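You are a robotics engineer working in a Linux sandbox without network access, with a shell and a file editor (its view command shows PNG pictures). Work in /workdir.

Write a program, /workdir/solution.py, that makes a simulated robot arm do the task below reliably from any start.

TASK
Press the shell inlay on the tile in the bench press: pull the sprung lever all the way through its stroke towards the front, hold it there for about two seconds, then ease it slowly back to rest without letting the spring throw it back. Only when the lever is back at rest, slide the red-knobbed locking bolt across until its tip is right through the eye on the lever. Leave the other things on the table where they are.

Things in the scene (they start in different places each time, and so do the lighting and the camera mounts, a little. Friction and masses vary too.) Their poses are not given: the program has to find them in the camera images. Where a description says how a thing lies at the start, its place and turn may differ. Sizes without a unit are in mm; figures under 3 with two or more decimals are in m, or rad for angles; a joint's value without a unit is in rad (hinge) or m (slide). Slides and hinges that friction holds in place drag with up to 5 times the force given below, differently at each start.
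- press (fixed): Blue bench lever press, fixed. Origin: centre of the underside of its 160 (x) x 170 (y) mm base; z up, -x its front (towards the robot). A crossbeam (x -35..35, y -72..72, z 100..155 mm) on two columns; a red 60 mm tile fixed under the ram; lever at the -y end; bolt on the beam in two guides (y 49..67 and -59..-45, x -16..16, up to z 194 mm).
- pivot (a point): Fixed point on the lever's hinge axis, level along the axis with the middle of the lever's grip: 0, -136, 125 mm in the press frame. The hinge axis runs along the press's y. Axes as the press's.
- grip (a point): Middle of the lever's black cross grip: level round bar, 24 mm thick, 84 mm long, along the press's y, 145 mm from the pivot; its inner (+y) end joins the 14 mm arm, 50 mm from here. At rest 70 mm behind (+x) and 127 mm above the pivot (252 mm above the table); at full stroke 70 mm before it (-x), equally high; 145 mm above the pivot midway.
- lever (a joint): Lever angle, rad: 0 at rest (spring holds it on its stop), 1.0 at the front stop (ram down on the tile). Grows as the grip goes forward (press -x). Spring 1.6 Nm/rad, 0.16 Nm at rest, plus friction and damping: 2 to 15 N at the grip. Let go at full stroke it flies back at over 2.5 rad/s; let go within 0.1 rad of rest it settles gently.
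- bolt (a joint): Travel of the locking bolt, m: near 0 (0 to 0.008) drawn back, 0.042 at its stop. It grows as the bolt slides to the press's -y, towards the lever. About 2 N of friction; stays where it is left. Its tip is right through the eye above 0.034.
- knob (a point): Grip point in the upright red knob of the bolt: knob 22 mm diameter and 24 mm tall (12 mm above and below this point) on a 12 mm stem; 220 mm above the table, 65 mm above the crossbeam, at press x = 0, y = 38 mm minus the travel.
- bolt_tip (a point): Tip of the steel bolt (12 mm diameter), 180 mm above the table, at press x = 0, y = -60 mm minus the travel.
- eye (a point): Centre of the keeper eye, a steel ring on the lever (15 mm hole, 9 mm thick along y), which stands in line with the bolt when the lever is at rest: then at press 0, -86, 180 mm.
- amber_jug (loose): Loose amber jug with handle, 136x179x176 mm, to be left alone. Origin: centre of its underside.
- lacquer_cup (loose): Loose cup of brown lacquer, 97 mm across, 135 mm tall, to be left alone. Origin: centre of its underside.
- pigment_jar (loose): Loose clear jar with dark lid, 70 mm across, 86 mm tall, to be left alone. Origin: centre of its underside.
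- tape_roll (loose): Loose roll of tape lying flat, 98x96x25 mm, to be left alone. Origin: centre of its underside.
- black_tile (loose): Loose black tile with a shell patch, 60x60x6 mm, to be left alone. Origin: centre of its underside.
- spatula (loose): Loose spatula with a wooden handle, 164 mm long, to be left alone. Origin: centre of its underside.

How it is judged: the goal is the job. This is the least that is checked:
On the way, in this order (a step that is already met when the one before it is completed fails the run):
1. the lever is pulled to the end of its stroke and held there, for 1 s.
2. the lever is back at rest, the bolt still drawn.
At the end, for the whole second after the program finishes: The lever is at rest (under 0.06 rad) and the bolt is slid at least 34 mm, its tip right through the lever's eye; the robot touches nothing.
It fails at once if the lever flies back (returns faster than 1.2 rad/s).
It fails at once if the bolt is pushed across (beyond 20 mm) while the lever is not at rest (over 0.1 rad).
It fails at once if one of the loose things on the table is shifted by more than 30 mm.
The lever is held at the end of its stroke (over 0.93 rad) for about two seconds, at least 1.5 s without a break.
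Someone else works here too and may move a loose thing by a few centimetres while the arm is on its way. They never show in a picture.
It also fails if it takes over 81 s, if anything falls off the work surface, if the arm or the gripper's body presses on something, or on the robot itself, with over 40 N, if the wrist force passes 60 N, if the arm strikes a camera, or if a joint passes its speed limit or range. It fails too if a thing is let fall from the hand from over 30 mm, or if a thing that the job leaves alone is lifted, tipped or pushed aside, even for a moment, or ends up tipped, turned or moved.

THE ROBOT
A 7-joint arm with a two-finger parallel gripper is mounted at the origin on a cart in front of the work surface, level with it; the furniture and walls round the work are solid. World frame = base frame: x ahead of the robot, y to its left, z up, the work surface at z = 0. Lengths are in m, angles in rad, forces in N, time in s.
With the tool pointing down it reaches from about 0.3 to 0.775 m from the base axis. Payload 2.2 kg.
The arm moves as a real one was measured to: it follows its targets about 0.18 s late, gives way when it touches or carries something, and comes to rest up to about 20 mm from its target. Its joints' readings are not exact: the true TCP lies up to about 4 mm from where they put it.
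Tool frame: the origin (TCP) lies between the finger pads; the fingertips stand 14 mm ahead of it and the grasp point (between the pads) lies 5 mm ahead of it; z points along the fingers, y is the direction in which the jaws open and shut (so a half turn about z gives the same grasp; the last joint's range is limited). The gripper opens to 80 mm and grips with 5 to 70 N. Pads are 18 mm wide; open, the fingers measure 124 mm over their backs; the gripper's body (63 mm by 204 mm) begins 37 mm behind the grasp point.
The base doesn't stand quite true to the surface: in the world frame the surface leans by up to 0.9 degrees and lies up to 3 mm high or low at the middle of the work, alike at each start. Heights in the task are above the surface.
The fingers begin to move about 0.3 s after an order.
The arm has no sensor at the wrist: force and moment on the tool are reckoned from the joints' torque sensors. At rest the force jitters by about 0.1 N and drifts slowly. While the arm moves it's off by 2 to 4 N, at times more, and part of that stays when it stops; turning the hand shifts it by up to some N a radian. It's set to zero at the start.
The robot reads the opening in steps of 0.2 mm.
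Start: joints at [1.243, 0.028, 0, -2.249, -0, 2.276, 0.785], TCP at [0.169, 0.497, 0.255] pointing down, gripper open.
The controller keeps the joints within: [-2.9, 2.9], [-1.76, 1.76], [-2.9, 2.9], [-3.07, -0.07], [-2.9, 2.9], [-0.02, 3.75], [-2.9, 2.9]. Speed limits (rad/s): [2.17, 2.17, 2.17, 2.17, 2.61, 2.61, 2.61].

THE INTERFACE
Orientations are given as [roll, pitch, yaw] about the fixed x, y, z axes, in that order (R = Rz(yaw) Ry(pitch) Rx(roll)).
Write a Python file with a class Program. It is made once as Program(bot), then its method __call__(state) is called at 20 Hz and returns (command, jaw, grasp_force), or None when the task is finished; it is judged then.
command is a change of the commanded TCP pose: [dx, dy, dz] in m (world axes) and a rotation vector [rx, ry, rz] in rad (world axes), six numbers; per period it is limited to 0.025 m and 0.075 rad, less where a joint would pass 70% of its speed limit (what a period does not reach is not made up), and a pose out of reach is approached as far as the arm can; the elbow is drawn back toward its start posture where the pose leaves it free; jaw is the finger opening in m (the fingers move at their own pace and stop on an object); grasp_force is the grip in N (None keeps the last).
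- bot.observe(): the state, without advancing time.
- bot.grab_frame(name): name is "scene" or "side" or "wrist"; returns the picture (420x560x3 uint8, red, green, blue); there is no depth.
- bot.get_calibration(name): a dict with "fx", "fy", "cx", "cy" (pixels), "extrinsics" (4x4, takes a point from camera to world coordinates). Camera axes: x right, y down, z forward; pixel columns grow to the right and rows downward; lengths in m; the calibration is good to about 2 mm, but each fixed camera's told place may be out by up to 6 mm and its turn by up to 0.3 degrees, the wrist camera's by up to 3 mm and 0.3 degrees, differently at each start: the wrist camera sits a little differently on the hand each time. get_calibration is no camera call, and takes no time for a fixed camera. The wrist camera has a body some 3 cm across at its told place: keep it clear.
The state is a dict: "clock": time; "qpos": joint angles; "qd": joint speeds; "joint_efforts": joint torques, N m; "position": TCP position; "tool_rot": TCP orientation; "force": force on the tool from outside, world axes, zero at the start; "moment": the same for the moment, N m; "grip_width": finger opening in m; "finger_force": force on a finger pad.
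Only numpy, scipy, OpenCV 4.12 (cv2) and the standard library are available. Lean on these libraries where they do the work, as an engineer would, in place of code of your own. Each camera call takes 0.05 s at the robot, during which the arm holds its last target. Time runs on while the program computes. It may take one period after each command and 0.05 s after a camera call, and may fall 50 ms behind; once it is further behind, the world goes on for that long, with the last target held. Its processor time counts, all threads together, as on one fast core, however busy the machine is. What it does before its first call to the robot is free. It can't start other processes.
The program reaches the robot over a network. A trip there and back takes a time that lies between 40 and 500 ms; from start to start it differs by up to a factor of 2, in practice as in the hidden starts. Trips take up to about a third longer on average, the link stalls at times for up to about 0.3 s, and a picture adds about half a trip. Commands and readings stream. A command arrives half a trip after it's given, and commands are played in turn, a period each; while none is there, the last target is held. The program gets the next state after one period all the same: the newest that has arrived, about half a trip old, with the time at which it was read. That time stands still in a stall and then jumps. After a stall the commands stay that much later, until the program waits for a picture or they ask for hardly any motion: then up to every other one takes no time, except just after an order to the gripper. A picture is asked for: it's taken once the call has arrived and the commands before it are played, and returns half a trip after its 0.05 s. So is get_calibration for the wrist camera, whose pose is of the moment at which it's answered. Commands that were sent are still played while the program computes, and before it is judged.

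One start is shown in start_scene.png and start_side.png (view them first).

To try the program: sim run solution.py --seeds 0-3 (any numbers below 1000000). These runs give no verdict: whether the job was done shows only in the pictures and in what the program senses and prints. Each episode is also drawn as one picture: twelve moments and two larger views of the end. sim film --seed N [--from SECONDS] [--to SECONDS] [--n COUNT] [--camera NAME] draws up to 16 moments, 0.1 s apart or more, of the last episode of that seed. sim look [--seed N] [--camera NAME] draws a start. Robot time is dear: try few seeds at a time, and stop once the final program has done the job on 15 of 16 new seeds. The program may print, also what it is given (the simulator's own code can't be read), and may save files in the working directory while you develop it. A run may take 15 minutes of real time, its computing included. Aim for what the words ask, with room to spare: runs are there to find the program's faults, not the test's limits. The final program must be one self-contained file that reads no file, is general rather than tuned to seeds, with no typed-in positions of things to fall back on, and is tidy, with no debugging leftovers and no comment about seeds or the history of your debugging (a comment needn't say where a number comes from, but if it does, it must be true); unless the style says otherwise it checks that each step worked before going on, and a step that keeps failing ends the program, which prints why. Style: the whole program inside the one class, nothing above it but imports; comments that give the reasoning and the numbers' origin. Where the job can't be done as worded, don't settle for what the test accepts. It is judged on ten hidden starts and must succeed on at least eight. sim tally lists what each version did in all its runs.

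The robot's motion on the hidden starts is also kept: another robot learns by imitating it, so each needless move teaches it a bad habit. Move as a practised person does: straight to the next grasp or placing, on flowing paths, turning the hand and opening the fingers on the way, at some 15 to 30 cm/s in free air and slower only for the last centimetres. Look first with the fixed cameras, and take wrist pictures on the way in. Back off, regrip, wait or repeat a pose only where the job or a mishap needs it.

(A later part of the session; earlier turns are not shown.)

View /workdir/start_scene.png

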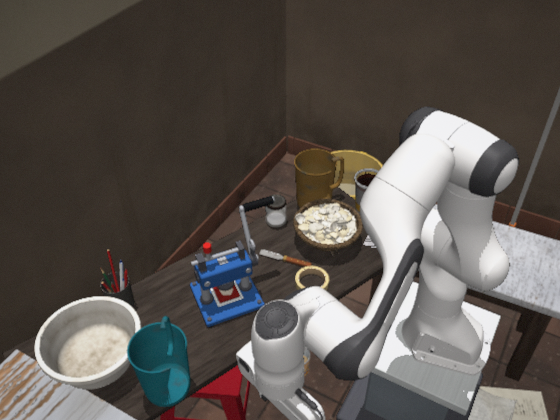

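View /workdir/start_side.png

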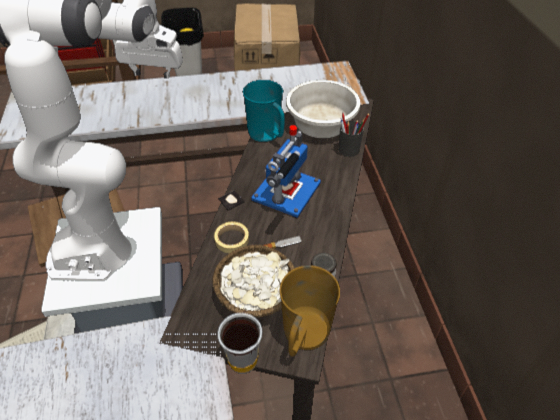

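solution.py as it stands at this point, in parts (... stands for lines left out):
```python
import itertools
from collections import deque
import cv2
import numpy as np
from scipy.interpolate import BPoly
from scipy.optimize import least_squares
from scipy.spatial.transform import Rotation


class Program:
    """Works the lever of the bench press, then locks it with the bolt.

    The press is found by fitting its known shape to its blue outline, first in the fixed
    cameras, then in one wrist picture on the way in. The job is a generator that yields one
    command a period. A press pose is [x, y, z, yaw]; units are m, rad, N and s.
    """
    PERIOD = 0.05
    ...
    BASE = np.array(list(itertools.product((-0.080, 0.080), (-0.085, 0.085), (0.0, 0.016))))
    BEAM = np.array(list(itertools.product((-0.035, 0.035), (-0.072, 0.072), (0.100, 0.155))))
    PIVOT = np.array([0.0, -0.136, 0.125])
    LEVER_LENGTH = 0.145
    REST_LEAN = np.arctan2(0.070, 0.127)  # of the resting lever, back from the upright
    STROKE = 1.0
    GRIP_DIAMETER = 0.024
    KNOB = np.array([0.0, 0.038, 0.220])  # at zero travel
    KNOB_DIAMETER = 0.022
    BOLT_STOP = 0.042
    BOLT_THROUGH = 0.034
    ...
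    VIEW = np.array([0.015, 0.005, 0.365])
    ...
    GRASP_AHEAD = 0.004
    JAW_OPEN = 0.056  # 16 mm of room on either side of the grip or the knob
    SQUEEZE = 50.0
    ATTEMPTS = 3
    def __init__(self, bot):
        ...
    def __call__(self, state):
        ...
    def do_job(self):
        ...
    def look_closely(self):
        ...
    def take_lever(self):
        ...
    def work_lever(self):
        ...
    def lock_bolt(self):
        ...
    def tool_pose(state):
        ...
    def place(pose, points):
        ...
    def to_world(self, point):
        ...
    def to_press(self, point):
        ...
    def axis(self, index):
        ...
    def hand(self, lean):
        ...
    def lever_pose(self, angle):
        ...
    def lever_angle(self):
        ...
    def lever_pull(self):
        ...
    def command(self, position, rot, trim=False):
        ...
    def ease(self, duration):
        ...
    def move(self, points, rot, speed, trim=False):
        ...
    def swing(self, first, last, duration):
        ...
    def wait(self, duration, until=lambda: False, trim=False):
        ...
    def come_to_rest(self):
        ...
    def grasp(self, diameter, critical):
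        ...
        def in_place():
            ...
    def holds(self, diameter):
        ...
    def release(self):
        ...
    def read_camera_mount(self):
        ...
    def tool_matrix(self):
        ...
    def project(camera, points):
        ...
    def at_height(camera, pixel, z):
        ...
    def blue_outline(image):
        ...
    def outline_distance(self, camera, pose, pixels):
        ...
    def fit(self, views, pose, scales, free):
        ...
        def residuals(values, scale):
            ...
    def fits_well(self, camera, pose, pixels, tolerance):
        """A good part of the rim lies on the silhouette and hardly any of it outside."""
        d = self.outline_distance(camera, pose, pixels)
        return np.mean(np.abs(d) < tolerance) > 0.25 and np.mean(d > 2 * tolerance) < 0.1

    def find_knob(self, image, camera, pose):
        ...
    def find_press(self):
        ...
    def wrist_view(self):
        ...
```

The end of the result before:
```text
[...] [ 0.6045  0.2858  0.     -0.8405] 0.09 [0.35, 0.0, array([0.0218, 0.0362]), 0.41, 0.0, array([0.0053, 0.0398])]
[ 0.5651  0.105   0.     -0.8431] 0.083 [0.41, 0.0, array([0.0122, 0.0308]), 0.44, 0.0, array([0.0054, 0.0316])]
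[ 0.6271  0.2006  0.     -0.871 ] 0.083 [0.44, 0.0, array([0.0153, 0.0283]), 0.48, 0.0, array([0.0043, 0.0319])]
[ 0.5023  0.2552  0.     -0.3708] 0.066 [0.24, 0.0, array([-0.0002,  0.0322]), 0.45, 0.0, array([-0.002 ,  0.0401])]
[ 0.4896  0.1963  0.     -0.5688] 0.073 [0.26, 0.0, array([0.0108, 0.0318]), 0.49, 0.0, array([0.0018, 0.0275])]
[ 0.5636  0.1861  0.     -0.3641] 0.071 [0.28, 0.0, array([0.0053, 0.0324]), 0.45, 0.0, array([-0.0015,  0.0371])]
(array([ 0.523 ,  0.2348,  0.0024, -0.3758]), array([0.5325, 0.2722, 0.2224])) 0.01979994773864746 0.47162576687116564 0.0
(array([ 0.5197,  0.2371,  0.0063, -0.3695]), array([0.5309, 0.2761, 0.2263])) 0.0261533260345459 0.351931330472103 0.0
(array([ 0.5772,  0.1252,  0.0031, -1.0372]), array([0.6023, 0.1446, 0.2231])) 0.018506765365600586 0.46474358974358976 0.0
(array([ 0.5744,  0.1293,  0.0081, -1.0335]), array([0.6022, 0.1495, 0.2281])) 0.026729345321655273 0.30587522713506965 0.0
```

```bash
cd /workdir; cat > mk.sh <<'E'
#!/bin/bash
# dev.py = solution.py + logging
sed 's/^class Program:/class Core:/' solution.py > dev.py
cat >> dev.py <<'X'

import pickle, time, os
class Rec:
    def __init__(s,bot): s.bot=bot; s.pics=[]
    def __getattr__(s,n): return getattr(s.bot,n)
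    def grab_frame(s,n):
        im=s.bot.grab_frame(n); s.pics.append((n,im,s.bot.observe())); return im
class Program(Core):
    def __init__(s,bot): super().__init__(Rec(bot)); s.log=[]; s.seen=[]
    def wrist_view(s):
        r=super().wrist_view(); s.seen.append((s.press.copy(),None if r is None else (r[0].copy(),r[1].copy()))); return r
    def __call__(s,st):
        r=super().__call__(st)
        g=s.job; ph=[]
        while g is not None and g.gi_frame is not None: ph.append(g.__name__); g=g.gi_yieldfrom
        s.log.append(dict(st=st,ph='/'.join(ph[1:]),tg=s.target.copy(),rot=s.target_rot.as_rotvec(),trim=s.trim.copy(),press=getattr(s,'press',np.zeros(4)).copy(),ang=s.lever_angle(),pull=s.lever_pull(),cmd=None if r is None else r[0]))
        if r is None:
            f='data/run_%d_%d.pkl'%(time.time(),os.getpid()); print(f,np.round(s.press,3))
            pickle.dump(dict(log=s.log,pics=s.bot.pics,seen=s.seen,wrist=s.wrist,mount=s.mount),open(f,'wb'))
        return r
X
E
chmod +x mk.sh; cat > show.py <<'E'
import pickle,glob,sys,numpy as np
from scipy.spatial.transform import Rotation as Rot
np.set_printoptions(precision=1,suppress=True,linewidth=190,floatmode='fixed')
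f=sys.argv[1] if len(sys.argv)>1 and sys.argv[1]!='-' else sorted(glob.glob('data/run*'))[-1]
k=int(sys.argv[2]) if len(sys.argv)>2 else 3
t0=float(sys.argv[3]) if len(sys.argv)>3 else 0
t1=float(sys.argv[4]) if len(sys.argv)>4 else 99
D=pickle.load(open(f,'rb'));last=None
for i,l in enumerate(D['log']):
    st=l['st'];R=Rot.from_euler('z',-l['press'][3])
    if (i%k==0 or l['ph']!=last) and t0<=st['clock']<=t1:
        print('%5.2f %-28s'%(st['clock'],l['ph'][:28]),'p',R.apply(st['position']-l['press'][:3])*1e3,'e',R.apply(st['position']-l['tg'])*1e3,'tr',R.apply(l['trim'])*1e3,'F',R.apply(st['force']),'a %.3f pull %.1f w %.1f ff %.0f'%(l['ang'],l['pull'],st['grip_width']*1e3,st['finger_force']))
    last=l['ph']
E
sed -i 's/np.mean(np.abs(d) < tolerance) > 0.25/np.mean(np.abs(d) < tolerance) > 0.2/' solution.py
./mk.sh; sim run dev.py --seeds 0; python3 show.py - 3 2.5
```

```text
seed 0: ran (25.24 s, 0.07 s of it while the program computed)
  peaks (forces smoothed over 0.04 s; joint_speed as a share of its limit): {'wrist_N': 19.46, 'joint_speed': 0.4}
  printed:
    [ 0.57572138  0.12754956  0.0022742  -1.03325039] [-0.00054688 -0.00486793  0.21836418]
    Done: inlay pressed, lever at rest, bolt through the eye.
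    data/run_1799217540_1365.pkl [ 0.575  0.131  0.004 -1.036]
seed 0 drawn, picture: /workdir/pics/film_13_0.png
1 run
 2.59 look_closely/move            p [-179.9  -41.6  338.1] e [-103.2  -26.2  -18.3] tr [0.0 0.0 0.0] F [ 1.2  2.2 -0.8] a 1.214 pull 0.3 w 56.1 ff 0
 2.75 look_closely/move            p [-134.9  -34.6  347.5] e [-90.7 -26.5 -12.4] tr [0.0 0.0 0.0] F [ 1.6  0.5 -0.9] a 1.057 pull 0.9 w 56.1 ff 0
 2.90 look_closely/move            p [-95.1 -27.2 352.8] e [-77.4 -24.9  -9.6] tr [0.0 0.0 0.0] F [ 2.4  1.7 -0.5] a 0.905 pull 2.0 w 56.1 ff 0
 3.05 look_closely/move            p [-60.7 -19.4 356.0] e [-62.4 -21.5  -8.1] tr [0.0 0.0 0.0] F [ 2.9  3.8 -1.7] a 0.765 pull 2.4 w 56.1 ff 0
 3.19 look_closely/move            p [-33.2 -12.6 358.0] e [-46.0 -17.2  -6.8] tr [0.0 0.0 0.0] F [ 3.7  1.8 -1.0] a 0.648 pull 3.5 w 56.1 ff 0
 3.35 look_closely/come_to_rest/wa p [ -9.0  -6.4 359.6] e [-24.0 -11.4  -5.4] tr [0.0 0.0 0.0] F [ 2.7  1.0 -0.2] a 0.542 pull 2.7 w 56.1 ff 0
 3.49 look_closely/come_to_rest/wa p [  6.3  -2.4 360.3] e [-8.7 -7.4 -4.7] tr [0.0 0.0 0.0] F [0.9 0.3 0.2] a 0.476 pull 0.9 w 56.1 ff 0
 3.60 take_lever/move              p [  3.7  -1.5 356.5] e [-2.2 -4.9 -4.4] tr [0.0 0.0 0.0] F [ 1.2  0.6 -0.7] a 0.487 pull 1.2 w 56.1 ff 0
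 3.92 take_lever/move              p [  3.8   1.5 356.8] e [-3.5 -0.0 -3.6] tr [0.0 0.0 0.0] F [ 2.5  0.3 -1.2] a 0.487 pull 2.5 w 56.1 ff 0
 4.07 take_lever/move              p [  3.6   1.6 356.9] e [-12.5  12.4   0.2] tr [0.0 0.0 0.0] F [ 2.3  0.2 -1.0] a 0.488 pull 2.3 w 56.1 ff 0
 4.21 take_lever/move              p [  4.3   1.0 356.6] e [-25.9  31.6   6.6] tr [0.0 0.0 0.0] F [ 1.6  1.3 -1.1] a 0.485 pull 1.6 w 56.1 ff 0
 4.36 take_lever/move              p [ 10.1  -3.5 355.3] e [-36.9  52.0  15.0] tr [0.0 0.0 0.0] F [ 1.1  2.1 -2.2] a 0.459 pull 1.2 w 56.1 ff 0
 4.52 take_lever/move              p [ 25.6 -15.3 349.8] e [-38.0  67.1  22.9] tr [0.0 0.0 0.0] F [2.6 2.7 0.7] a 0.390 pull 2.5 w 56.1 ff 0
 4.66 take_lever/move              p [ 42.6 -33.2 340.1] e [-33.9  74.9  31.0] tr [0.0 0.0 0.0] F [ 2.2  2.3 -0.4] a 0.307 pull 2.3 w 56.1 ff 0
 4.81 take_lever/move              p [ 61.2 -59.1 327.9] e [-20.2  68.1  41.0] tr [0.0 0.0 0.0] F [ 2.7  2.8 -0.1] a 0.209 pull 2.6 w 56.1 ff 0
 4.96 take_lever/move              p [ 77.7 -87.6 313.3] e [ 0.6 47.4 46.7] tr [-1.4 -1.6  1.2] F [ 2.7  2.4 -1.0] a 0.110 pull 2.9 w 56.1 ff 0
 5.12 take_lever/move              p [  87.3 -114.3  293.7] e [15.0 21.7 37.4] tr [-3.6 -3.4  2.5] F [4.6 1.7 0.6] a 0.024 pull 3.8 w 56.1 ff 0
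 5.22 take_lever/grasp/wait        p [  86.8 -126.8  280.7] e [14.9  9.2 25.2] tr [-4.9 -4.1  3.0] F [5.3 0.8 2.3] a -0.007 pull 3.5 w 56.1 ff 0
 5.26 take_lever/grasp/wait        p [  85.3 -130.9  275.7] e [13.3  5.1 20.2] tr [-5.4 -4.2  3.1] F [5.8 1.0 1.6] a -0.013 pull 4.3 w 56.1 ff 0
 5.41 take_lever/grasp/wait        p [  76.1 -138.8  261.5] e [ 4.1 -2.8  6.0] tr [-6.1 -3.6  3.4] F [4.7 2.2 0.4] a -0.006 pull 3.9 w 56.1 ff 0
 5.56 take_lever/grasp/wait        p [  68.8 -140.0  256.2] e [-3.1 -4.0  0.7] tr [-5.6 -2.4  3.2] F [5.2 1.8 0.0] a 0.021 pull 4.6 w 56.1 ff 0
 5.71 take_lever/grasp/wait        p [  66.5 -138.9  255.8] e [-5.4 -2.9  0.3] tr [-4.1 -1.5  3.1] F [ 5.8  1.6 -0.2] a 0.034 pull 5.3 w 56.1 ff 0
 5.87 take_lever/grasp/wait        p [  66.2 -138.7  255.7] e [-5.8 -2.7  0.2] tr [-4.1 -1.5  3.1] F [ 5.5  1.7 -0.0] a 0.036 pull 5.0 w 56.1 ff 0
 6.01 take_lever/grasp/wait        p [  66.5 -138.9  255.6] e [-5.4 -2.9  0.1] tr [-4.1 -1.5  3.1] F [ 5.3  1.8 -0.2] a 0.033 pull 4.8 w 49.7 ff 0
 6.16 take_lever/grasp/wait        p [  67.3 -139.1  255.5] e [-4.6 -3.1  0.0] tr [-4.1 -1.5  3.1] F [ 6.4  4.0 -3.0] a 0.028 pull 7.0 w 35.4 ff 1
 6.31 work_lever/swing             p [  68.3 -139.1  255.1] e [-3.4 -3.1 -0.5] tr [-4.1 -1.5  3.1] F [ 6.5  3.4 -2.2] a 0.021 pull 6.7 w 23.4 ff 50
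 6.46 work_lever/swing             p [  68.3 -139.1  255.0] e [ 0.3 -3.1 -2.6] tr [-4.1 -1.5  3.1] F [ 6.3  3.5 -0.4] a 0.020 pull 5.8 w 23.4 ff 50
 6.61 work_lever/swing             p [  68.3 -139.1  255.0] e [ 8.1 -3.1 -6.3] tr [-4.1 -1.5  3.1] F [ 6.5  2.7 -0.1] a 0.020 pull 5.8 w 23.4 ff 50
 6.77 work_lever/swing             p [  68.4 -138.9  255.0] e [ 19.4  -2.9 -10.7] tr [-4.1 -1.5  3.1] F [ 6.1 -1.8 -0.2] a 0.020 pull 5.5 w 23.4 ff 50
 6.91 work_lever/swing             p [  66.6 -138.8  256.0] e [ 31.8  -2.8 -13.9] tr [-4.1 -1.5  3.1] F [ 5.8 -2.3  1.2] a 0.033 pull 4.7 w 23.4 ff 50
 7.07 work_lever/swing             p [  58.7 -138.8  259.7] e [ 40.3  -2.8 -13.1] tr [-4.1 -1.5  3.1] F [ 6.1 -3.6 -0.6] a 0.093 pull 5.8 w 23.4 ff 50
 7.20 work_lever/swing             p [  48.0 -138.8  263.8] e [ 47.4  -2.8 -10.2] tr [-4.1 -1.5  3.1] F [ 5.6 -2.3 -0.1] a 0.171 pull 5.4 w 23.4 ff 50
 7.37 work_lever/swing             p [  31.0 -138.8  268.5] e [48.4 -2.8 -4.5] tr [-4.1 -1.5  3.1] F [ 8.0 -3.8 -0.6] a 0.291 pull 7.9 w 23.4 ff 50
 7.51 work_lever/swing             p [  14.6 -138.8  271.0] e [49.3 -2.8  1.1] tr [-4.1 -1.5  3.1] F [ 8.5 -1.9 -1.3] a 0.404 pull 8.6 w 23.4 ff 50
 7.67 work_lever/swing             p [  -4.4 -138.9  271.7] e [45.7 -2.9  6.4] tr [-4.1 -1.5  3.1] F [ 8.3 -1.2 -0.7] a 0.534 pull 8.3 w 23.4 ff 50
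 7.81 work_lever/swing             p [ -21.3 -139.0  270.2] e [41.7 -3.0 10.2] tr [-4.1 -1.5  3.1] F [ 9.3 -1.3  0.2] a 0.650 pull 9.2 w 23.4 ff 50
 7.96 work_lever/swing             p [ -38.2 -139.2  266.9] e [34.6 -3.2 11.9] tr [-4.1 -1.5  3.1] F [10.4 -2.4  0.0] a 0.767 pull 10.1 w 23.4 ff 50
 8.11 work_lever/swing             p [ -52.8 -139.4  262.2] e [26.2 -3.4 10.9] tr [-4.1 -1.5  3.1] F [10.2 -2.3  2.0] a 0.871 pull 10.2 w 23.4 ff 50
 8.27 work_lever/swing             p [ -64.9 -139.7  257.1] e [16.2 -3.7  7.2] tr [-4.1 -1.5  3.1] F [13.2  2.7 -3.6] a 0.961 pull 10.2 w 23.4 ff 50
 8.31 work_lever                   p [ -67.4 -139.7  255.9] e [14.4 -3.7  6.4] tr [-4.1 -1.5  3.1] F [12.1 -0.1 -0.6] a 0.980 pull 10.4 w 23.4 ff 50
 8.41 work_lever                   p [ -71.6 -139.7  253.8] e [11.5 -3.7  5.0] tr [-4.1 -1.5  3.1] F [18.2  2.7 -1.9] a 1.011 pull 15.0 w 23.4 ff 50
 8.57 work_lever                   p [ -71.4 -139.7  253.5] e [13.5 -3.7  6.0] tr [-4.1 -1.5  3.1] F [14.9  1.6  0.5] a 1.010 pull 13.3 w 23.4 ff 50
 8.71 work_lever                   p [ -71.3 -139.7  253.3] e [15.4 -3.7  7.1] tr [-4.1 -1.5  3.1] F [14.8  1.5  1.0] a 1.010 pull 13.4 w 23.4 ff 50
 8.86 work_lever                   p [ -71.4 -139.6  253.1] e [17.2 -3.6  8.2] tr [-4.1 -1.5  3.1] F [15.9  2.7  1.4] a 1.010 pull 14.6 w 23.4 ff 50
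 9.02 work_lever                   p [ -71.5 -139.6  252.8] e [18.8 -3.6  9.3] tr [-4.1 -1.5  3.1] F [17.4  3.0  1.8] a 1.012 pull 16.1 w 23.4 ff 50
 9.15 work_lever                   p [ -71.7 -139.6  252.5] e [20.4 -3.6 10.4] tr [-4.1 -1.5  3.1] F [18.6  3.9  2.2] a 1.013 pull 17.3 w 23.4 ff 50
 9.32 work_lever                   p [ -71.8 -139.6  252.2] e [22.0 -3.6 11.5] tr [-4.1 -1.5  3.1] F [20.0  4.8  3.2] a 1.015 pull 19.0 w 23.4 ff 50
 9.45 work_lever                   p [ -71.9 -139.5  252.0] e [23.6 -3.5 12.7] tr [-4.1 -1.5  3.1] F [20.9  4.9  3.0] a 1.015 pull 19.7 w 23.4 ff 50
 9.62 work_lever                   p [ -72.0 -139.4  251.7] e [25.2 -3.4 13.9] tr [-4.1 -1.5  3.1] F [22.6  5.0  3.3] a 1.017 pull 21.3 w 23.4 ff 50
 9.71 work_lever/wait              p [ -72.1 -139.4  251.6] e [25.8 -3.4 14.2] tr [-4.1 -1.5  3.1] F [23.4  4.4  3.4] a 1.017 pull 22.0 w 23.4 ff 50
 9.77 work_lever/wait              p [ -72.0 -139.3  251.5] e [25.8 -3.3 14.2] tr [-4.1 -1.5  3.1] F [23.6  4.3  3.7] a 1.017 pull 22.4 w 23.4 ff 50
 9.91 work_lever/wait              p [ -72.1 -139.3  251.3] e [25.7 -3.3 14.0] tr [-4.1 -1.5  3.1] F [24.7  4.6  4.9] a 1.018 pull 23.9 w 23.4 ff 50
10.07 work_lever/wait              p [ -72.2 -139.2  251.2] e [25.7 -3.2 13.8] tr [-4.1 -1.5  3.1] F [25.2  3.9  5.3] a 1.018 pull 24.5 w 23.4 ff 50
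10.21 work_lever/wait              p [ -72.1 -139.2  251.1] e [25.7 -3.2 13.8] tr [-4.1 -1.5  3.1] F [25.0  4.2  5.2] a 1.018 pull 24.3 w 23.4 ff 50
10.35 work_lever/wait              p [ -72.1 -139.2  251.1] e [25.7 -3.2 13.8] tr [-4.1 -1.5  3.1] F [25.0  4.2  5.2] a 1.018 pull 24.3 w 23.4 ff 50
10.51 work_lever/wait              p [ -72.1 -139.2  251.1] e [25.7 -3.2 13.8] tr [-4.1 -1.5  3.1] F [24.9  4.2  5.2] a 1.018 pull 24.2 w 23.4 ff 50
10.67 work_lever/wait              p [ -72.1 -139.1  251.1] e [25.7 -3.1 13.8] tr [-4.1 -1.5  3.1] F [24.9  4.2  5.3] a 1.018 pull 24.3 w 23.4 ff 50
10.81 work_lever/wait              p [ -72.1 -139.1  251.2] e [25.7 -3.1 13.8] tr [-4.1 -1.5  3.1] F [24.9  4.2  5.3] a 1.018 pull 24.3 w 23.4 ff 50
10.95 work_lever/wait              p [ -72.1 -139.1  251.2] e [25.7 -3.1 13.8] tr [-4.1 -1.5  3.1] F [24.9  4.2  5.3] a 1.018 pull 24.3 w 23.4 ff 50
11.12 work_lever/wait              p [ -72.1 -139.1  251.2] e [25.7 -3.1 13.8] tr [-4.1 -1.5  3.1] F [24.9  4.1  5.3] a 1.018 pull 24.3 w 23.4 ff 50
11.21 work_lever/swing             p [ -72.1 -139.1  251.2] e [25.6 -3.1 13.7] tr [-4.1 -1.5  3.1] F [24.9  4.1  5.3] a 1.018 pull 24.3 w 23.4 ff 50
11.26 work_lever/swing             p [ -72.1 -139.1  251.2] e [25.4 -3.1 13.5] tr [-4.1 -1.5  3.1] F [24.9  4.0  5.3] a 1.018 pull 24.3 w 23.4 ff 50
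11.40 work_lever/swing             p [ -72.1 -139.1  251.2] e [23.7 -3.1 12.0] tr [-4.1 -1.5  3.1] F [24.9  4.0  5.4] a 1.018 pull 24.3 w 23.4 ff 50
11.56 work_lever/swing             p [ -72.1 -139.1  251.2] e [20.6 -3.1  9.5] tr [-4.1 -1.5  3.1] F [24.5  3.9  5.3] a 1.018 pull 24.0 w 23.4 ff 50
11.72 work_lever/swing             p [ -71.9 -139.1  251.2] e [16.4 -3.1  6.2] tr [-4.1 -1.5  3.1] F [22.9  2.7  6.0] a 1.016 pull 22.9 w 23.4 ff 50
11.86 work_lever/swing             p [ -71.6 -139.1  251.4] e [10.9 -3.1  2.3] tr [-4.1 -1.5  3.1] F [19.8  0.1  7.8] a 1.014 pull 21.1 w 23.4 ff 50
12.01 work_lever/swing             p [ -71.0 -139.1  251.7] e [ 4.6 -3.1 -1.7] tr [-4.1 -1.5  3.1] F [18.9  1.1  5.3] a 1.010 pull 19.1 w 23.4 ff 50
12.16 work_lever/swing             p [ -69.2 -139.1  252.6] e [-1.6 -3.1 -5.2] tr [-4.1 -1.5  3.1] F [17.2  2.3  2.9] a 0.996 pull 16.5 w 23.4 ff 50
12.31 work_lever/swing             p [ -63.4 -139.1  255.5] e [-5.0 -3.1 -6.6] tr [-4.1 -1.5  3.1] F [15.2  2.7  1.0] a 0.951 pull 14.1 w 23.4 ff 50
12.46 work_lever/swing             p [ -55.7 -139.0  258.9] e [-7.4 -3.0 -7.1] tr [-4.1 -1.5  3.1] F [15.7  3.1 -0.5] a 0.894 pull 14.4 w 23.4 ff 50
12.61 work_lever/swing             p [ -47.1 -139.0  262.1] e [-9.6 -3.0 -7.1] tr [-4.1 -1.5  3.1] F [16.6  5.4 -1.2] a 0.830 pull 15.3 w 23.4 ff 50
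12.76 work_lever/swing             p [ -37.4 -138.9  264.9] e [-11.4  -2.9  -6.8] tr [-4.1 -1.5  3.1] F [16.0  5.9 -1.9] a 0.761 pull 15.0 w 23.4 ff 50
12.91 work_lever/swing             p [ -27.2 -138.8  267.3] e [-12.9  -2.8  -6.0] tr [-4.1 -1.5  3.1] F [17.4  8.6 -5.5] a 0.688 pull 16.1 w 23.4 ff 50
13.06 work_lever/swing             p [ -18.0 -138.7  268.8] e [-15.5  -2.7  -5.1] tr [-4.1 -1.5  3.1] F [17.4 11.1 -7.5] a 0.624 pull 16.4 w 23.4 ff 50
13.21 work_lever/swing             p [  -8.1 -138.6  269.8] e [-17.3  -2.6  -3.9] tr [-4.1 -1.5  3.1] F [15.6  7.7 -6.2] a 0.556 pull 15.2 w 23.4 ff 50
13.36 work_lever/swing             p [   2.4 -138.5  270.0] e [-18.1  -2.5  -2.6] tr [-4.1 -1.5  3.1] F [13.8  6.0 -5.7] a 0.484 pull 13.9 w 23.4 ff 50
13.51 work_lever/swing             p [  12.6 -138.4  269.6] e [-18.5  -2.4  -1.2] tr [-4.1 -1.5  3.1] F [11.1  6.1 -5.5] a 0.413 pull 11.6 w 23.4 ff 50
13.65 work_lever/swing             p [  22.4 -138.4  268.4] e [-18.5  -2.4   0.1] tr [-4.1 -1.5  3.1] F [12.8  6.0 -6.8] a 0.345 pull 13.7 w 23.4 ff 50
13.81 work_lever/swing             p [  33.0 -138.4  266.3] e [-16.7  -2.4   0.9] tr [-4.1 -1.5  3.1] F [11.6  7.5 -5.5] a 0.271 pull 12.5 w 23.4 ff 50
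13.96 work_lever/swing             p [  42.6 -138.3  263.8] e [-14.8  -2.3   1.3] tr [-4.1 -1.5  3.1] F [ 8.9  6.0 -4.7] a 0.203 pull 9.9 w 23.4 ff 50
14.11 work_lever/swing             p [  51.3 -138.3  260.9] e [-12.3  -2.3   1.1] tr [-4.1 -1.5  3.1] F [ 8.7  6.5 -4.6] a 0.139 pull 9.8 w 23.4 ff 50
14.26 work_lever/swing             p [  59.1 -138.4  257.7] e [-9.5 -2.4  0.5] tr [-4.1 -1.5  3.1] F [ 8.4  6.0 -4.1] a 0.081 pull 9.3 w 23.4 ff 50
14.40 work_lever/swing             p [  65.6 -138.4  254.7] e [-6.6 -2.4 -0.7] tr [-4.1 -1.5  3.1] F [ 9.8  5.6 -3.9] a 0.032 pull 10.5 w 23.4 ff 50
14.56 work_lever/swing             p [  71.7 -138.4  251.5] e [-2.4 -2.4 -2.8] tr [-4.1 -1.5  3.1] F [ 9.2  4.8 -4.3] a -0.016 pull 10.1 w 23.4 ff 50
14.71 work_lever/wait              p [  73.6 -138.5  250.7] e [-0.9 -2.5 -3.3] tr [-4.1 -1.5  3.1] F [ 5.7  3.7 -3.0] a -0.029 pull 6.4 w 23.4 ff 50
14.86 work_lever/wait              p [  73.9 -138.7  250.8] e [-0.6 -2.7 -3.2] tr [-4.1 -1.5  3.1] F [ 5.2  3.5 -2.4] a -0.030 pull 5.7 w 23.4 ff 50
15.00 work_lever/wait              p [  74.0 -138.7  250.8] e [-0.5 -2.7 -3.2] tr [-4.1 -1.5  3.1] F [ 4.7  3.2 -2.3] a -0.030 pull 5.2 w 23.4 ff 50
15.10 work_lever/release/wait      p [  74.1 -138.7  250.9] e [-0.5 -2.7 -3.2] tr [-4.1 -1.5  3.1] F [ 5.0  2.8 -2.1] a -0.030 pull 5.4 w 23.4 ff 50
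15.17 work_lever/release/wait      p [  74.1 -138.7  250.9] e [-0.5 -2.7 -3.2] tr [-4.1 -1.5  3.1] F [ 4.9  2.5 -2.1] a -0.030 pull 5.3 w 23.4 ff 50
15.31 work_lever/release/wait      p [  74.1 -138.7  250.8] e [-0.4 -2.7 -3.2] tr [-4.1 -1.5  3.1] F [ 5.0  2.3 -1.8] a -0.030 pull 5.2 w 23.4 ff 50
15.46 work_lever/release/wait      p [  74.1 -138.7  250.8] e [-0.4 -2.7 -3.2] tr [-4.1 -1.5  3.1] F [ 4.9  2.1 -1.8] a -0.030 pull 5.1 w 23.4 ff 50
15.61 work_lever/release/wait      p [  74.1 -138.7  250.8] e [-0.5 -2.7 -3.2] tr [-4.1 -1.5  3.1] F [4.1 2.4 0.1] a -0.030 pull 3.4 w 23.8 ff 9
15.75 lock_bolt/move               p [  69.9 -139.8  251.6] e [-5.0 -3.9 -3.0] tr [-4.1 -1.5  3.1] F [ 5.2  3.6 -0.7] a -0.001 pull 4.9 w 35.0 ff 0
15.92 lock_bolt/move               p [  68.8 -140.2  251.6] e [ -9.9  -6.0 -11.5] tr [-4.1 -1.5  3.1] F [ 4.7  3.2 -0.9] a 0.006 pull 4.6 w 51.5 ff 0
16.07 lock_bolt/move               p [  68.6 -140.1  251.7] e [-10.5 -18.1 -25.6] tr [-4.1 -1.5  3.1] F [ 4.7  3.3 -1.1] a 0.007 pull 4.6 w 55.8 ff 0
16.21 lock_bolt/move               p [  69.7 -139.0  253.2] e [ -1.7 -39.6 -34.4] tr [-4.1 -1.5  3.1] F [ 3.8  2.3 -1.7] a 0.005 pull 4.1 w 56.1 ff 0
16.36 lock_bolt/move               p [  73.0 -132.4  260.6] e [ 14.4 -60.7 -31.6] tr [-4.1 -1.5  3.1] F [ 3.2 -0.4 -0.8] a 0.010 pull 3.2 w 56.1 ff 0
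16.52 lock_bolt/move               p [  72.4 -117.7  274.2] e [ 29.2 -75.4 -17.1] tr [-4.1 -1.5  3.1] F [ 5.2  1.6 -1.7] a 0.052 pull 5.4 w 56.1 ff 0
16.66 lock_bolt/move               p [ 63.9 -98.0 286.3] e [ 36.6 -83.9   2.1] tr [-4.1 -1.5  3.1] F [ 3.7  1.0 -0.9] a 0.127 pull 3.8 w 56.1 ff 0
16.81 lock_bolt/move               p [ 48.3 -73.0 294.3] e [ 35.0 -82.7  23.6] tr [-4.1 -1.5  3.1] F [ 4.8  1.2 -1.5] a 0.227 pull 5.0 w 56.1 ff 0
16.96 lock_bolt/move               p [ 30.3 -45.6 294.7] e [ 26.3 -70.7  42.7] tr [-4.1 -1.5  3.1] F [ 6.0 -0.2 -0.4] a 0.329 pull 6.0 w 56.1 ff 0
17.11 lock_bolt/move               p [ 13.8 -19.0 286.3] e [ 13.3 -49.8  52.0] tr [-0.4  0.4  2.1] F [4.2 1.7 2.3] a 0.421 pull 3.9 w 56.1 ff 0
17.26 lock_bolt/move               p [  0.8   3.2 270.3] e [  0.8 -28.3  45.6] tr [3.3 2.5 1.8] F [ 4.5  1.1 -0.2] a 0.502 pull 4.5 w 56.1 ff 0
17.36 lock_bolt/grasp/wait         p [ -4.8  13.9 256.7] e [ -4.8 -17.7  32.7] tr [5.6 4.0 1.9] F [4.5 1.3 0.1] a 0.544 pull 4.5 w 56.1 ff 0
17.42 lock_bolt/grasp/wait         p [ -6.4  18.5 248.4] e [ -6.4 -13.1  24.4] tr [6.5 4.8 1.9] F [ 5.0  1.2 -0.2] a 0.559 pull 5.0 w 56.1 ff 0
17.55 lock_bolt/grasp/wait         p [ -6.2  24.8 231.5] e [-6.2 -6.8  7.5] tr [8.8 6.9 2.0] F [ 4.9 -0.1 -2.1] a 0.565 pull 4.8 w 56.1 ff 0
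17.72 lock_bolt/grasp/wait         p [ -1.9  28.0 220.9] e [-1.9 -3.6 -3.1] tr [9.8 8.2 2.5] F [ 2.8 -0.1 -2.8] a 0.525 pull 2.7 w 56.1 ff 0
17.86 lock_bolt/grasp/wait         p [  1.9  30.6 221.6] e [ 1.9 -1.0 -2.4] tr [9.6 8.8 3.4] F [ 1.9  0.0 -3.0] a 0.484 pull 1.9 w 56.1 ff 0
18.01 lock_bolt/grasp/wait         p [  4.2  33.1 224.2] e [4.2 1.5 0.2] tr [8.5 8.6 3.5] F [ 3.0  0.8 -2.3] a 0.461 pull 3.1 w 56.1 ff 0
18.16 lock_bolt/grasp/wait         p [  4.9  34.7 225.3] e [4.9 3.2 1.3] tr [8.5 8.6 3.5] F [ 3.0  1.4 -2.2] a 0.453 pull 3.1 w 56.1 ff 0
18.32 lock_bolt/grasp/wait         p [  5.2  35.4 225.5] e [5.2 3.8 1.5] tr [8.5 8.6 3.5] F [ 3.5  0.9 -2.3] a 0.451 pull 3.6 w 52.7 ff 0
18.46 lock_bolt/grasp/wait         p [  5.1  35.4 225.5] e [5.1 3.9 1.5] tr [8.5 8.6 3.5] F [-7.8 -0.2  0.1] a 0.452 pull -7.8 w 39.5 ff 7
18.62 lock_bolt/grasp/wait         p [ -2.9  36.0 225.3] e [-2.9  4.4  1.3] tr [8.5 8.6 3.5] F [-2.4 -4.0  2.7] a 0.535 pull -2.3 w 23.8 ff 4
18.67 lock_bolt/move               p [ -3.8  35.9 225.4] e [-3.8  4.6  1.4] tr [8.5 8.6 3.5] F [-1.3 -0.1  1.4] a 0.544 pull -1.3 w 21.6 ff 49
18.77 lock_bolt/move               p [ -3.8  35.9 225.4] e [-3.8  6.4  1.4] tr [8.5 8.6 3.5] F [-0.8 -0.6  0.6] a 0.544 pull -0.8 w 21.6 ff 50
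18.91 lock_bolt/move               p [ -3.8  35.9 225.4] e [-3.8 11.9  1.4] tr [8.5 8.6 3.5] F [-0.5 -0.6  0.7] a 0.544 pull -0.5 w 21.6 ff 50
19.07 lock_bolt/move               p [ -3.8  35.9 225.4] e [-3.8 19.6  1.4] tr [8.5 8.6 3.5] F [-0.5 -0.6  0.6] a 0.544 pull -0.5 w 21.6 ff 50
19.21 lock_bolt/move               p [ -3.8  35.9 225.4] e [-3.8 28.3  1.4] tr [8.5 8.6 3.5] F [-0.9 -0.4  0.6] a 0.544 pull -0.9 w 21.6 ff 50
19.36 lock_bolt/move               p [ -3.8  35.7 225.3] e [-3.8 36.6  1.3] tr [8.5 8.6 3.5] F [-0.6  4.4 -0.5] a 0.544 pull -0.6 w 21.6 ff 49
19.52 lock_bolt/move               p [ -3.8  35.5 225.3] e [-3.8 43.5  1.3] tr [8.5 8.6 3.5] F [-0.9  9.8 -0.9] a 0.544 pull -1.0 w 21.3 ff 49
19.67 lock_bolt/move               p [ -3.8  32.5 225.3] e [-3.8 44.9  1.3] tr [8.5 8.6 3.5] F [-1.5 11.5  0.2] a 0.544 pull -1.5 w 21.3 ff 49
19.81 lock_bolt                    p [ -3.7  26.2 225.3] e [-3.7 40.4  1.3] tr [8.5 8.6 3.5] F [-0.6 11.3 -0.0] a 0.542 pull -0.6 w 21.3 ff 49
19.97 lock_bolt                    p [ -3.5  19.6 225.2] e [-3.5 36.0  1.2] tr [8.5 8.6 3.5] F [-0.5 11.1 -0.1] a 0.540 pull -0.5 w 21.3 ff 49
20.12 lock_bolt                    p [ -3.3  15.7 225.2] e [-3.3 34.4  1.2] tr [8.5 8.6 3.5] F [-0.8 11.6  0.2] a 0.539 pull -0.8 w 21.3 ff 49
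20.26 lock_bolt                    p [ -3.3  13.5 225.2] e [-3.3 34.4  1.2] tr [8.5 8.6 3.5] F [-0.2 11.7 -0.2] a 0.538 pull -0.2 w 21.3 ff 49
20.40 lock_bolt                    p [ -3.2  11.6 225.2] e [-3.2 34.8  1.2] tr [8.5 8.6 3.5] F [ 0.5 11.3  0.1] a 0.537 pull 0.5 w 21.3 ff 49
20.56 lock_bolt                    p [ -3.1   9.3 225.2] e [-3.1 34.8  1.2] tr [8.5 8.6 3.5] F [ 1.3 12.1 -0.5] a 0.537 pull 1.3 w 21.3 ff 49
20.71 lock_bolt                    p [ -3.1   7.1 225.1] e [-3.1 34.8  1.1] tr [8.5 8.6 3.5] F [ 1.0 12.5 -0.8] a 0.536 pull 1.0 w 21.3 ff 49
20.86 lock_bolt                    p [ -3.0   4.9 225.1] e [-3.0 34.8  1.1] tr [8.5 8.6 3.5] F [ 1.2 12.0 -0.1] a 0.535 pull 1.2 w 21.3 ff 49
21.01 lock_bolt                    p [ -2.9   2.6 225.1] e [-2.9 34.8  1.1] tr [8.5 8.6 3.5] F [ 0.7 11.9 -0.4] a 0.534 pull 0.7 w 21.3 ff 49
21.17 lock_bolt                    p [ -2.8   0.2 225.1] e [-2.8 34.7  1.1] tr [8.5 8.6 3.5] F [ 0.8 11.6 -0.1] a 0.534 pull 0.8 w 21.3 ff 49
21.32 lock_bolt                    p [ -2.8  -0.1 225.1] e [-2.8 36.6  1.1] tr [8.5 8.6 3.5] F [-0.7 14.7 -1.0] a 0.533 pull -0.7 w 21.3 ff 49
21.46 lock_bolt                    p [ -2.8  -0.1 225.1] e [-2.8 38.8  1.1] tr [8.5 8.6 3.5] F [-1.3 16.1 -0.8] a 0.533 pull -1.3 w 21.3 ff 49
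21.61 lock_bolt                    p [ -2.8  -0.2 225.2] e [-2.8 41.0  1.2] tr [8.5 8.6 3.5] F [-1.6 17.4 -1.1] a 0.533 pull -1.6 w 21.3 ff 49
21.66 lock_bolt/wait               p [ -2.8  -0.2 225.2] e [-2.8 41.0  1.2] tr [8.5 8.6 3.5] F [-1.7 18.1 -1.5] a 0.533 pull -1.8 w 21.3 ff 49
21.77 lock_bolt/wait               p [ -2.8  -0.3 225.2] e [-2.8 40.9  1.2] tr [8.5 8.6 3.5] F [-1.7 18.9 -1.2] a 0.533 pull -1.8 w 21.3 ff 49
21.91 lock_bolt/wait               p [ -2.9  -0.3 225.2] e [-2.9 40.9  1.2] tr [8.5 8.6 3.5] F [-1.5 20.4 -1.8] a 0.534 pull -1.5 w 21.3 ff 49
22.06 lock_bolt/release/wait       p [ -2.9  -0.3 225.2] e [-2.9 40.9  1.2] tr [8.5 8.6 3.5] F [-1.6 20.5 -1.6] a 0.534 pull -1.7 w 21.3 ff 49
22.22 lock_bolt/release/wait       p [ -2.9  -0.3 225.2] e [-2.9 40.9  1.2] tr [8.5 8.6 3.5] F [-1.6 20.4 -1.7] a 0.534 pull -1.6 w 21.3 ff 49
22.35 lock_bolt/release/wait       p [ -2.9  -0.3 225.2] e [-2.9 40.9  1.2] tr [8.5 8.6 3.5] F [-1.6 20.4 -1.7] a 0.534 pull -1.7 w 21.3 ff 49
22.51 lock_bolt/release/wait       p [ -2.9  -0.3 225.2] e [-2.9 40.9  1.2] tr [8.5 8.6 3.5] F [-1.6 20.4 -1.7] a 0.534 pull -1.6 w 21.3 ff 49
22.66 lock_bolt/release/wait       p [  1.9 -11.8 222.2] e [ 1.9 29.4 -1.8] tr [8.5 8.6 3.5] F [ 3.8  2.9 -0.8] a 0.484 pull 3.8 w 32.2 ff 0
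22.70 lock_bolt/move               p [  4.1 -15.8 221.3] e [ 4.1 25.4 -3.7] tr [8.5 8.6 3.5] F [ 4.3  3.4 -1.9] a 0.459 pull 4.4 w 36.3 ff 0
22.82 lock_bolt/move               p [  7.9 -22.7 220.7] e [  7.9  18.5 -11.4] tr [8.5 8.6 3.5] F [ 3.5  4.3 -1.2] a 0.418 pull 3.6 w 47.9 ff 0
22.96 lock_bolt/move               p [  7.9 -24.5 221.5] e [  7.9  16.7 -29.0] tr [8.5 8.6 3.5] F [ 3.8  4.4 -1.2] a 0.418 pull 3.8 w 55.6 ff 0
23.12 lock_bolt/move               p [  7.8 -24.8 223.8] e [  7.8  16.4 -46.7] tr [8.5 8.6 3.5] F [ 4.6  3.5 -1.9] a 0.422 pull 4.7 w 56.1 ff 0
23.27 lock_bolt/move               p [  6.9 -27.1 233.7] e [  6.9  14.1 -49.3] tr [8.5 8.6 3.5] F [ 3.0  2.3 -3.2] a 0.438 pull 3.2 w 56.1 ff 0
23.37 lock_bolt/come_to_rest/wait  p [  6.4 -28.5 246.3] e [  6.4  12.7 -37.7] tr [8.5 8.6 3.5] F [ 3.6  2.5 -2.6] a 0.450 pull 3.8 w 56.1 ff 0
23.41 lock_bolt/come_to_rest/wait  p [  6.2 -28.8 252.4] e [  6.2  12.3 -31.6] tr [8.5 8.6 3.5] F [ 3.6  2.7 -2.6] a 0.454 pull 3.7 w 56.1 ff 0
23.56 lock_bolt/come_to_rest/wait  p [  5.7 -29.7 273.1] e [  5.7  11.5 -10.9] tr [8.5 8.6 3.5] F [ 4.4  3.1 -1.0] a 0.464 pull 4.4 w 56.1 ff 0
23.62                              p [  5.6 -30.0 278.5] e [ 5.6 11.2 -5.5] tr [8.5 8.6 3.5] F [ 5.5  1.6 -2.0] a 0.466 pull 5.5 w 56.1 ff 0
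```

View /workdir/pics/film_13_0.png

```bash
cd /workdir; sim film --seed 0 --from 5.6 --to 23.6 --n 16 --camera wrist
```

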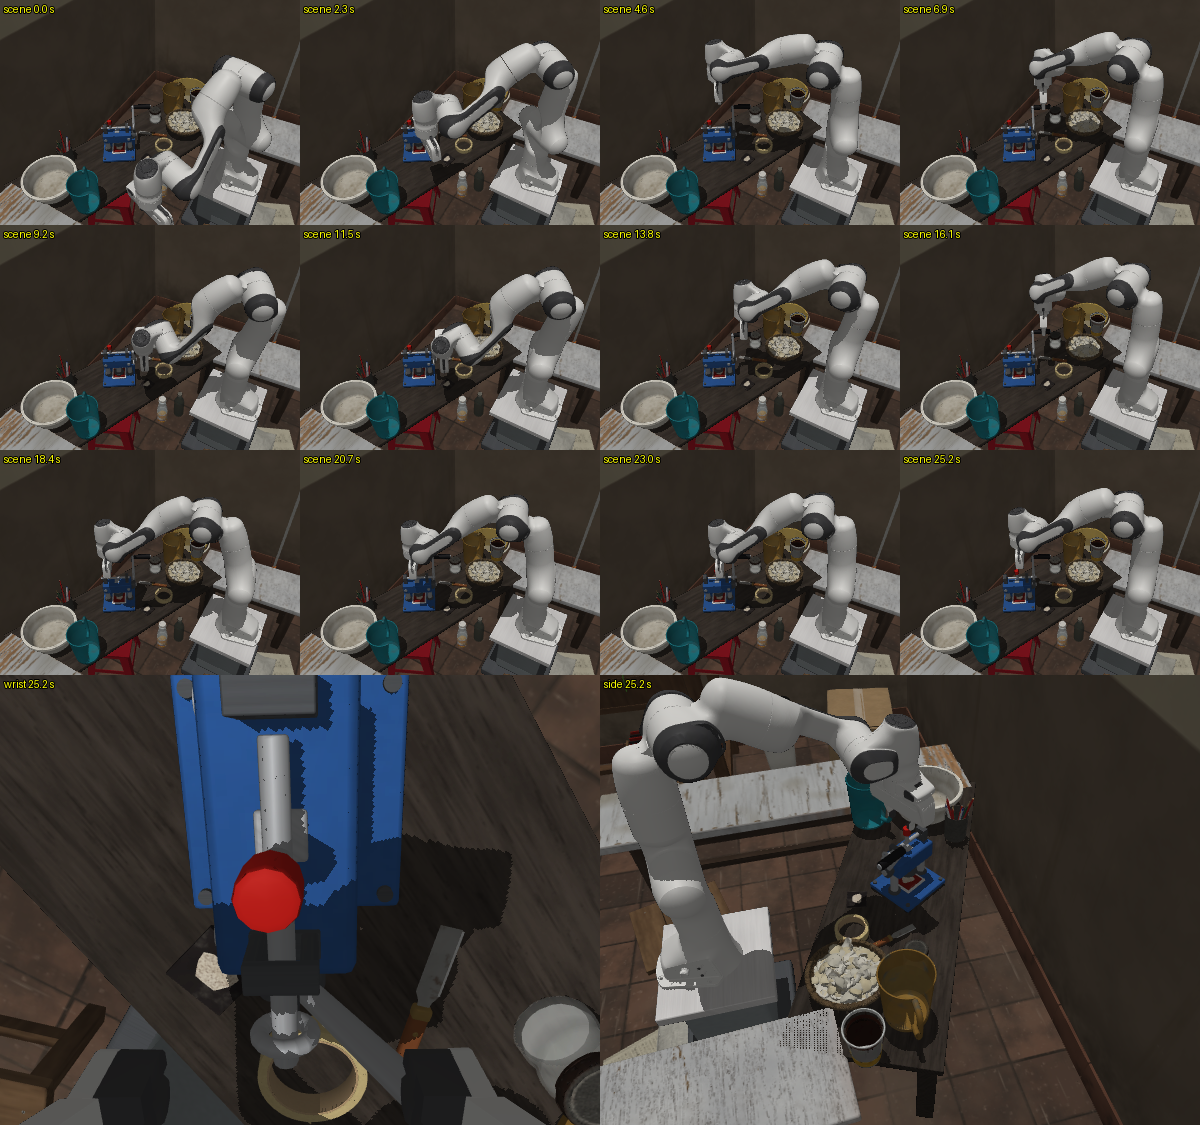

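```text
picture: /workdir/pics/part_0_0.png
```

View /workdir/pics/part_0_0.png

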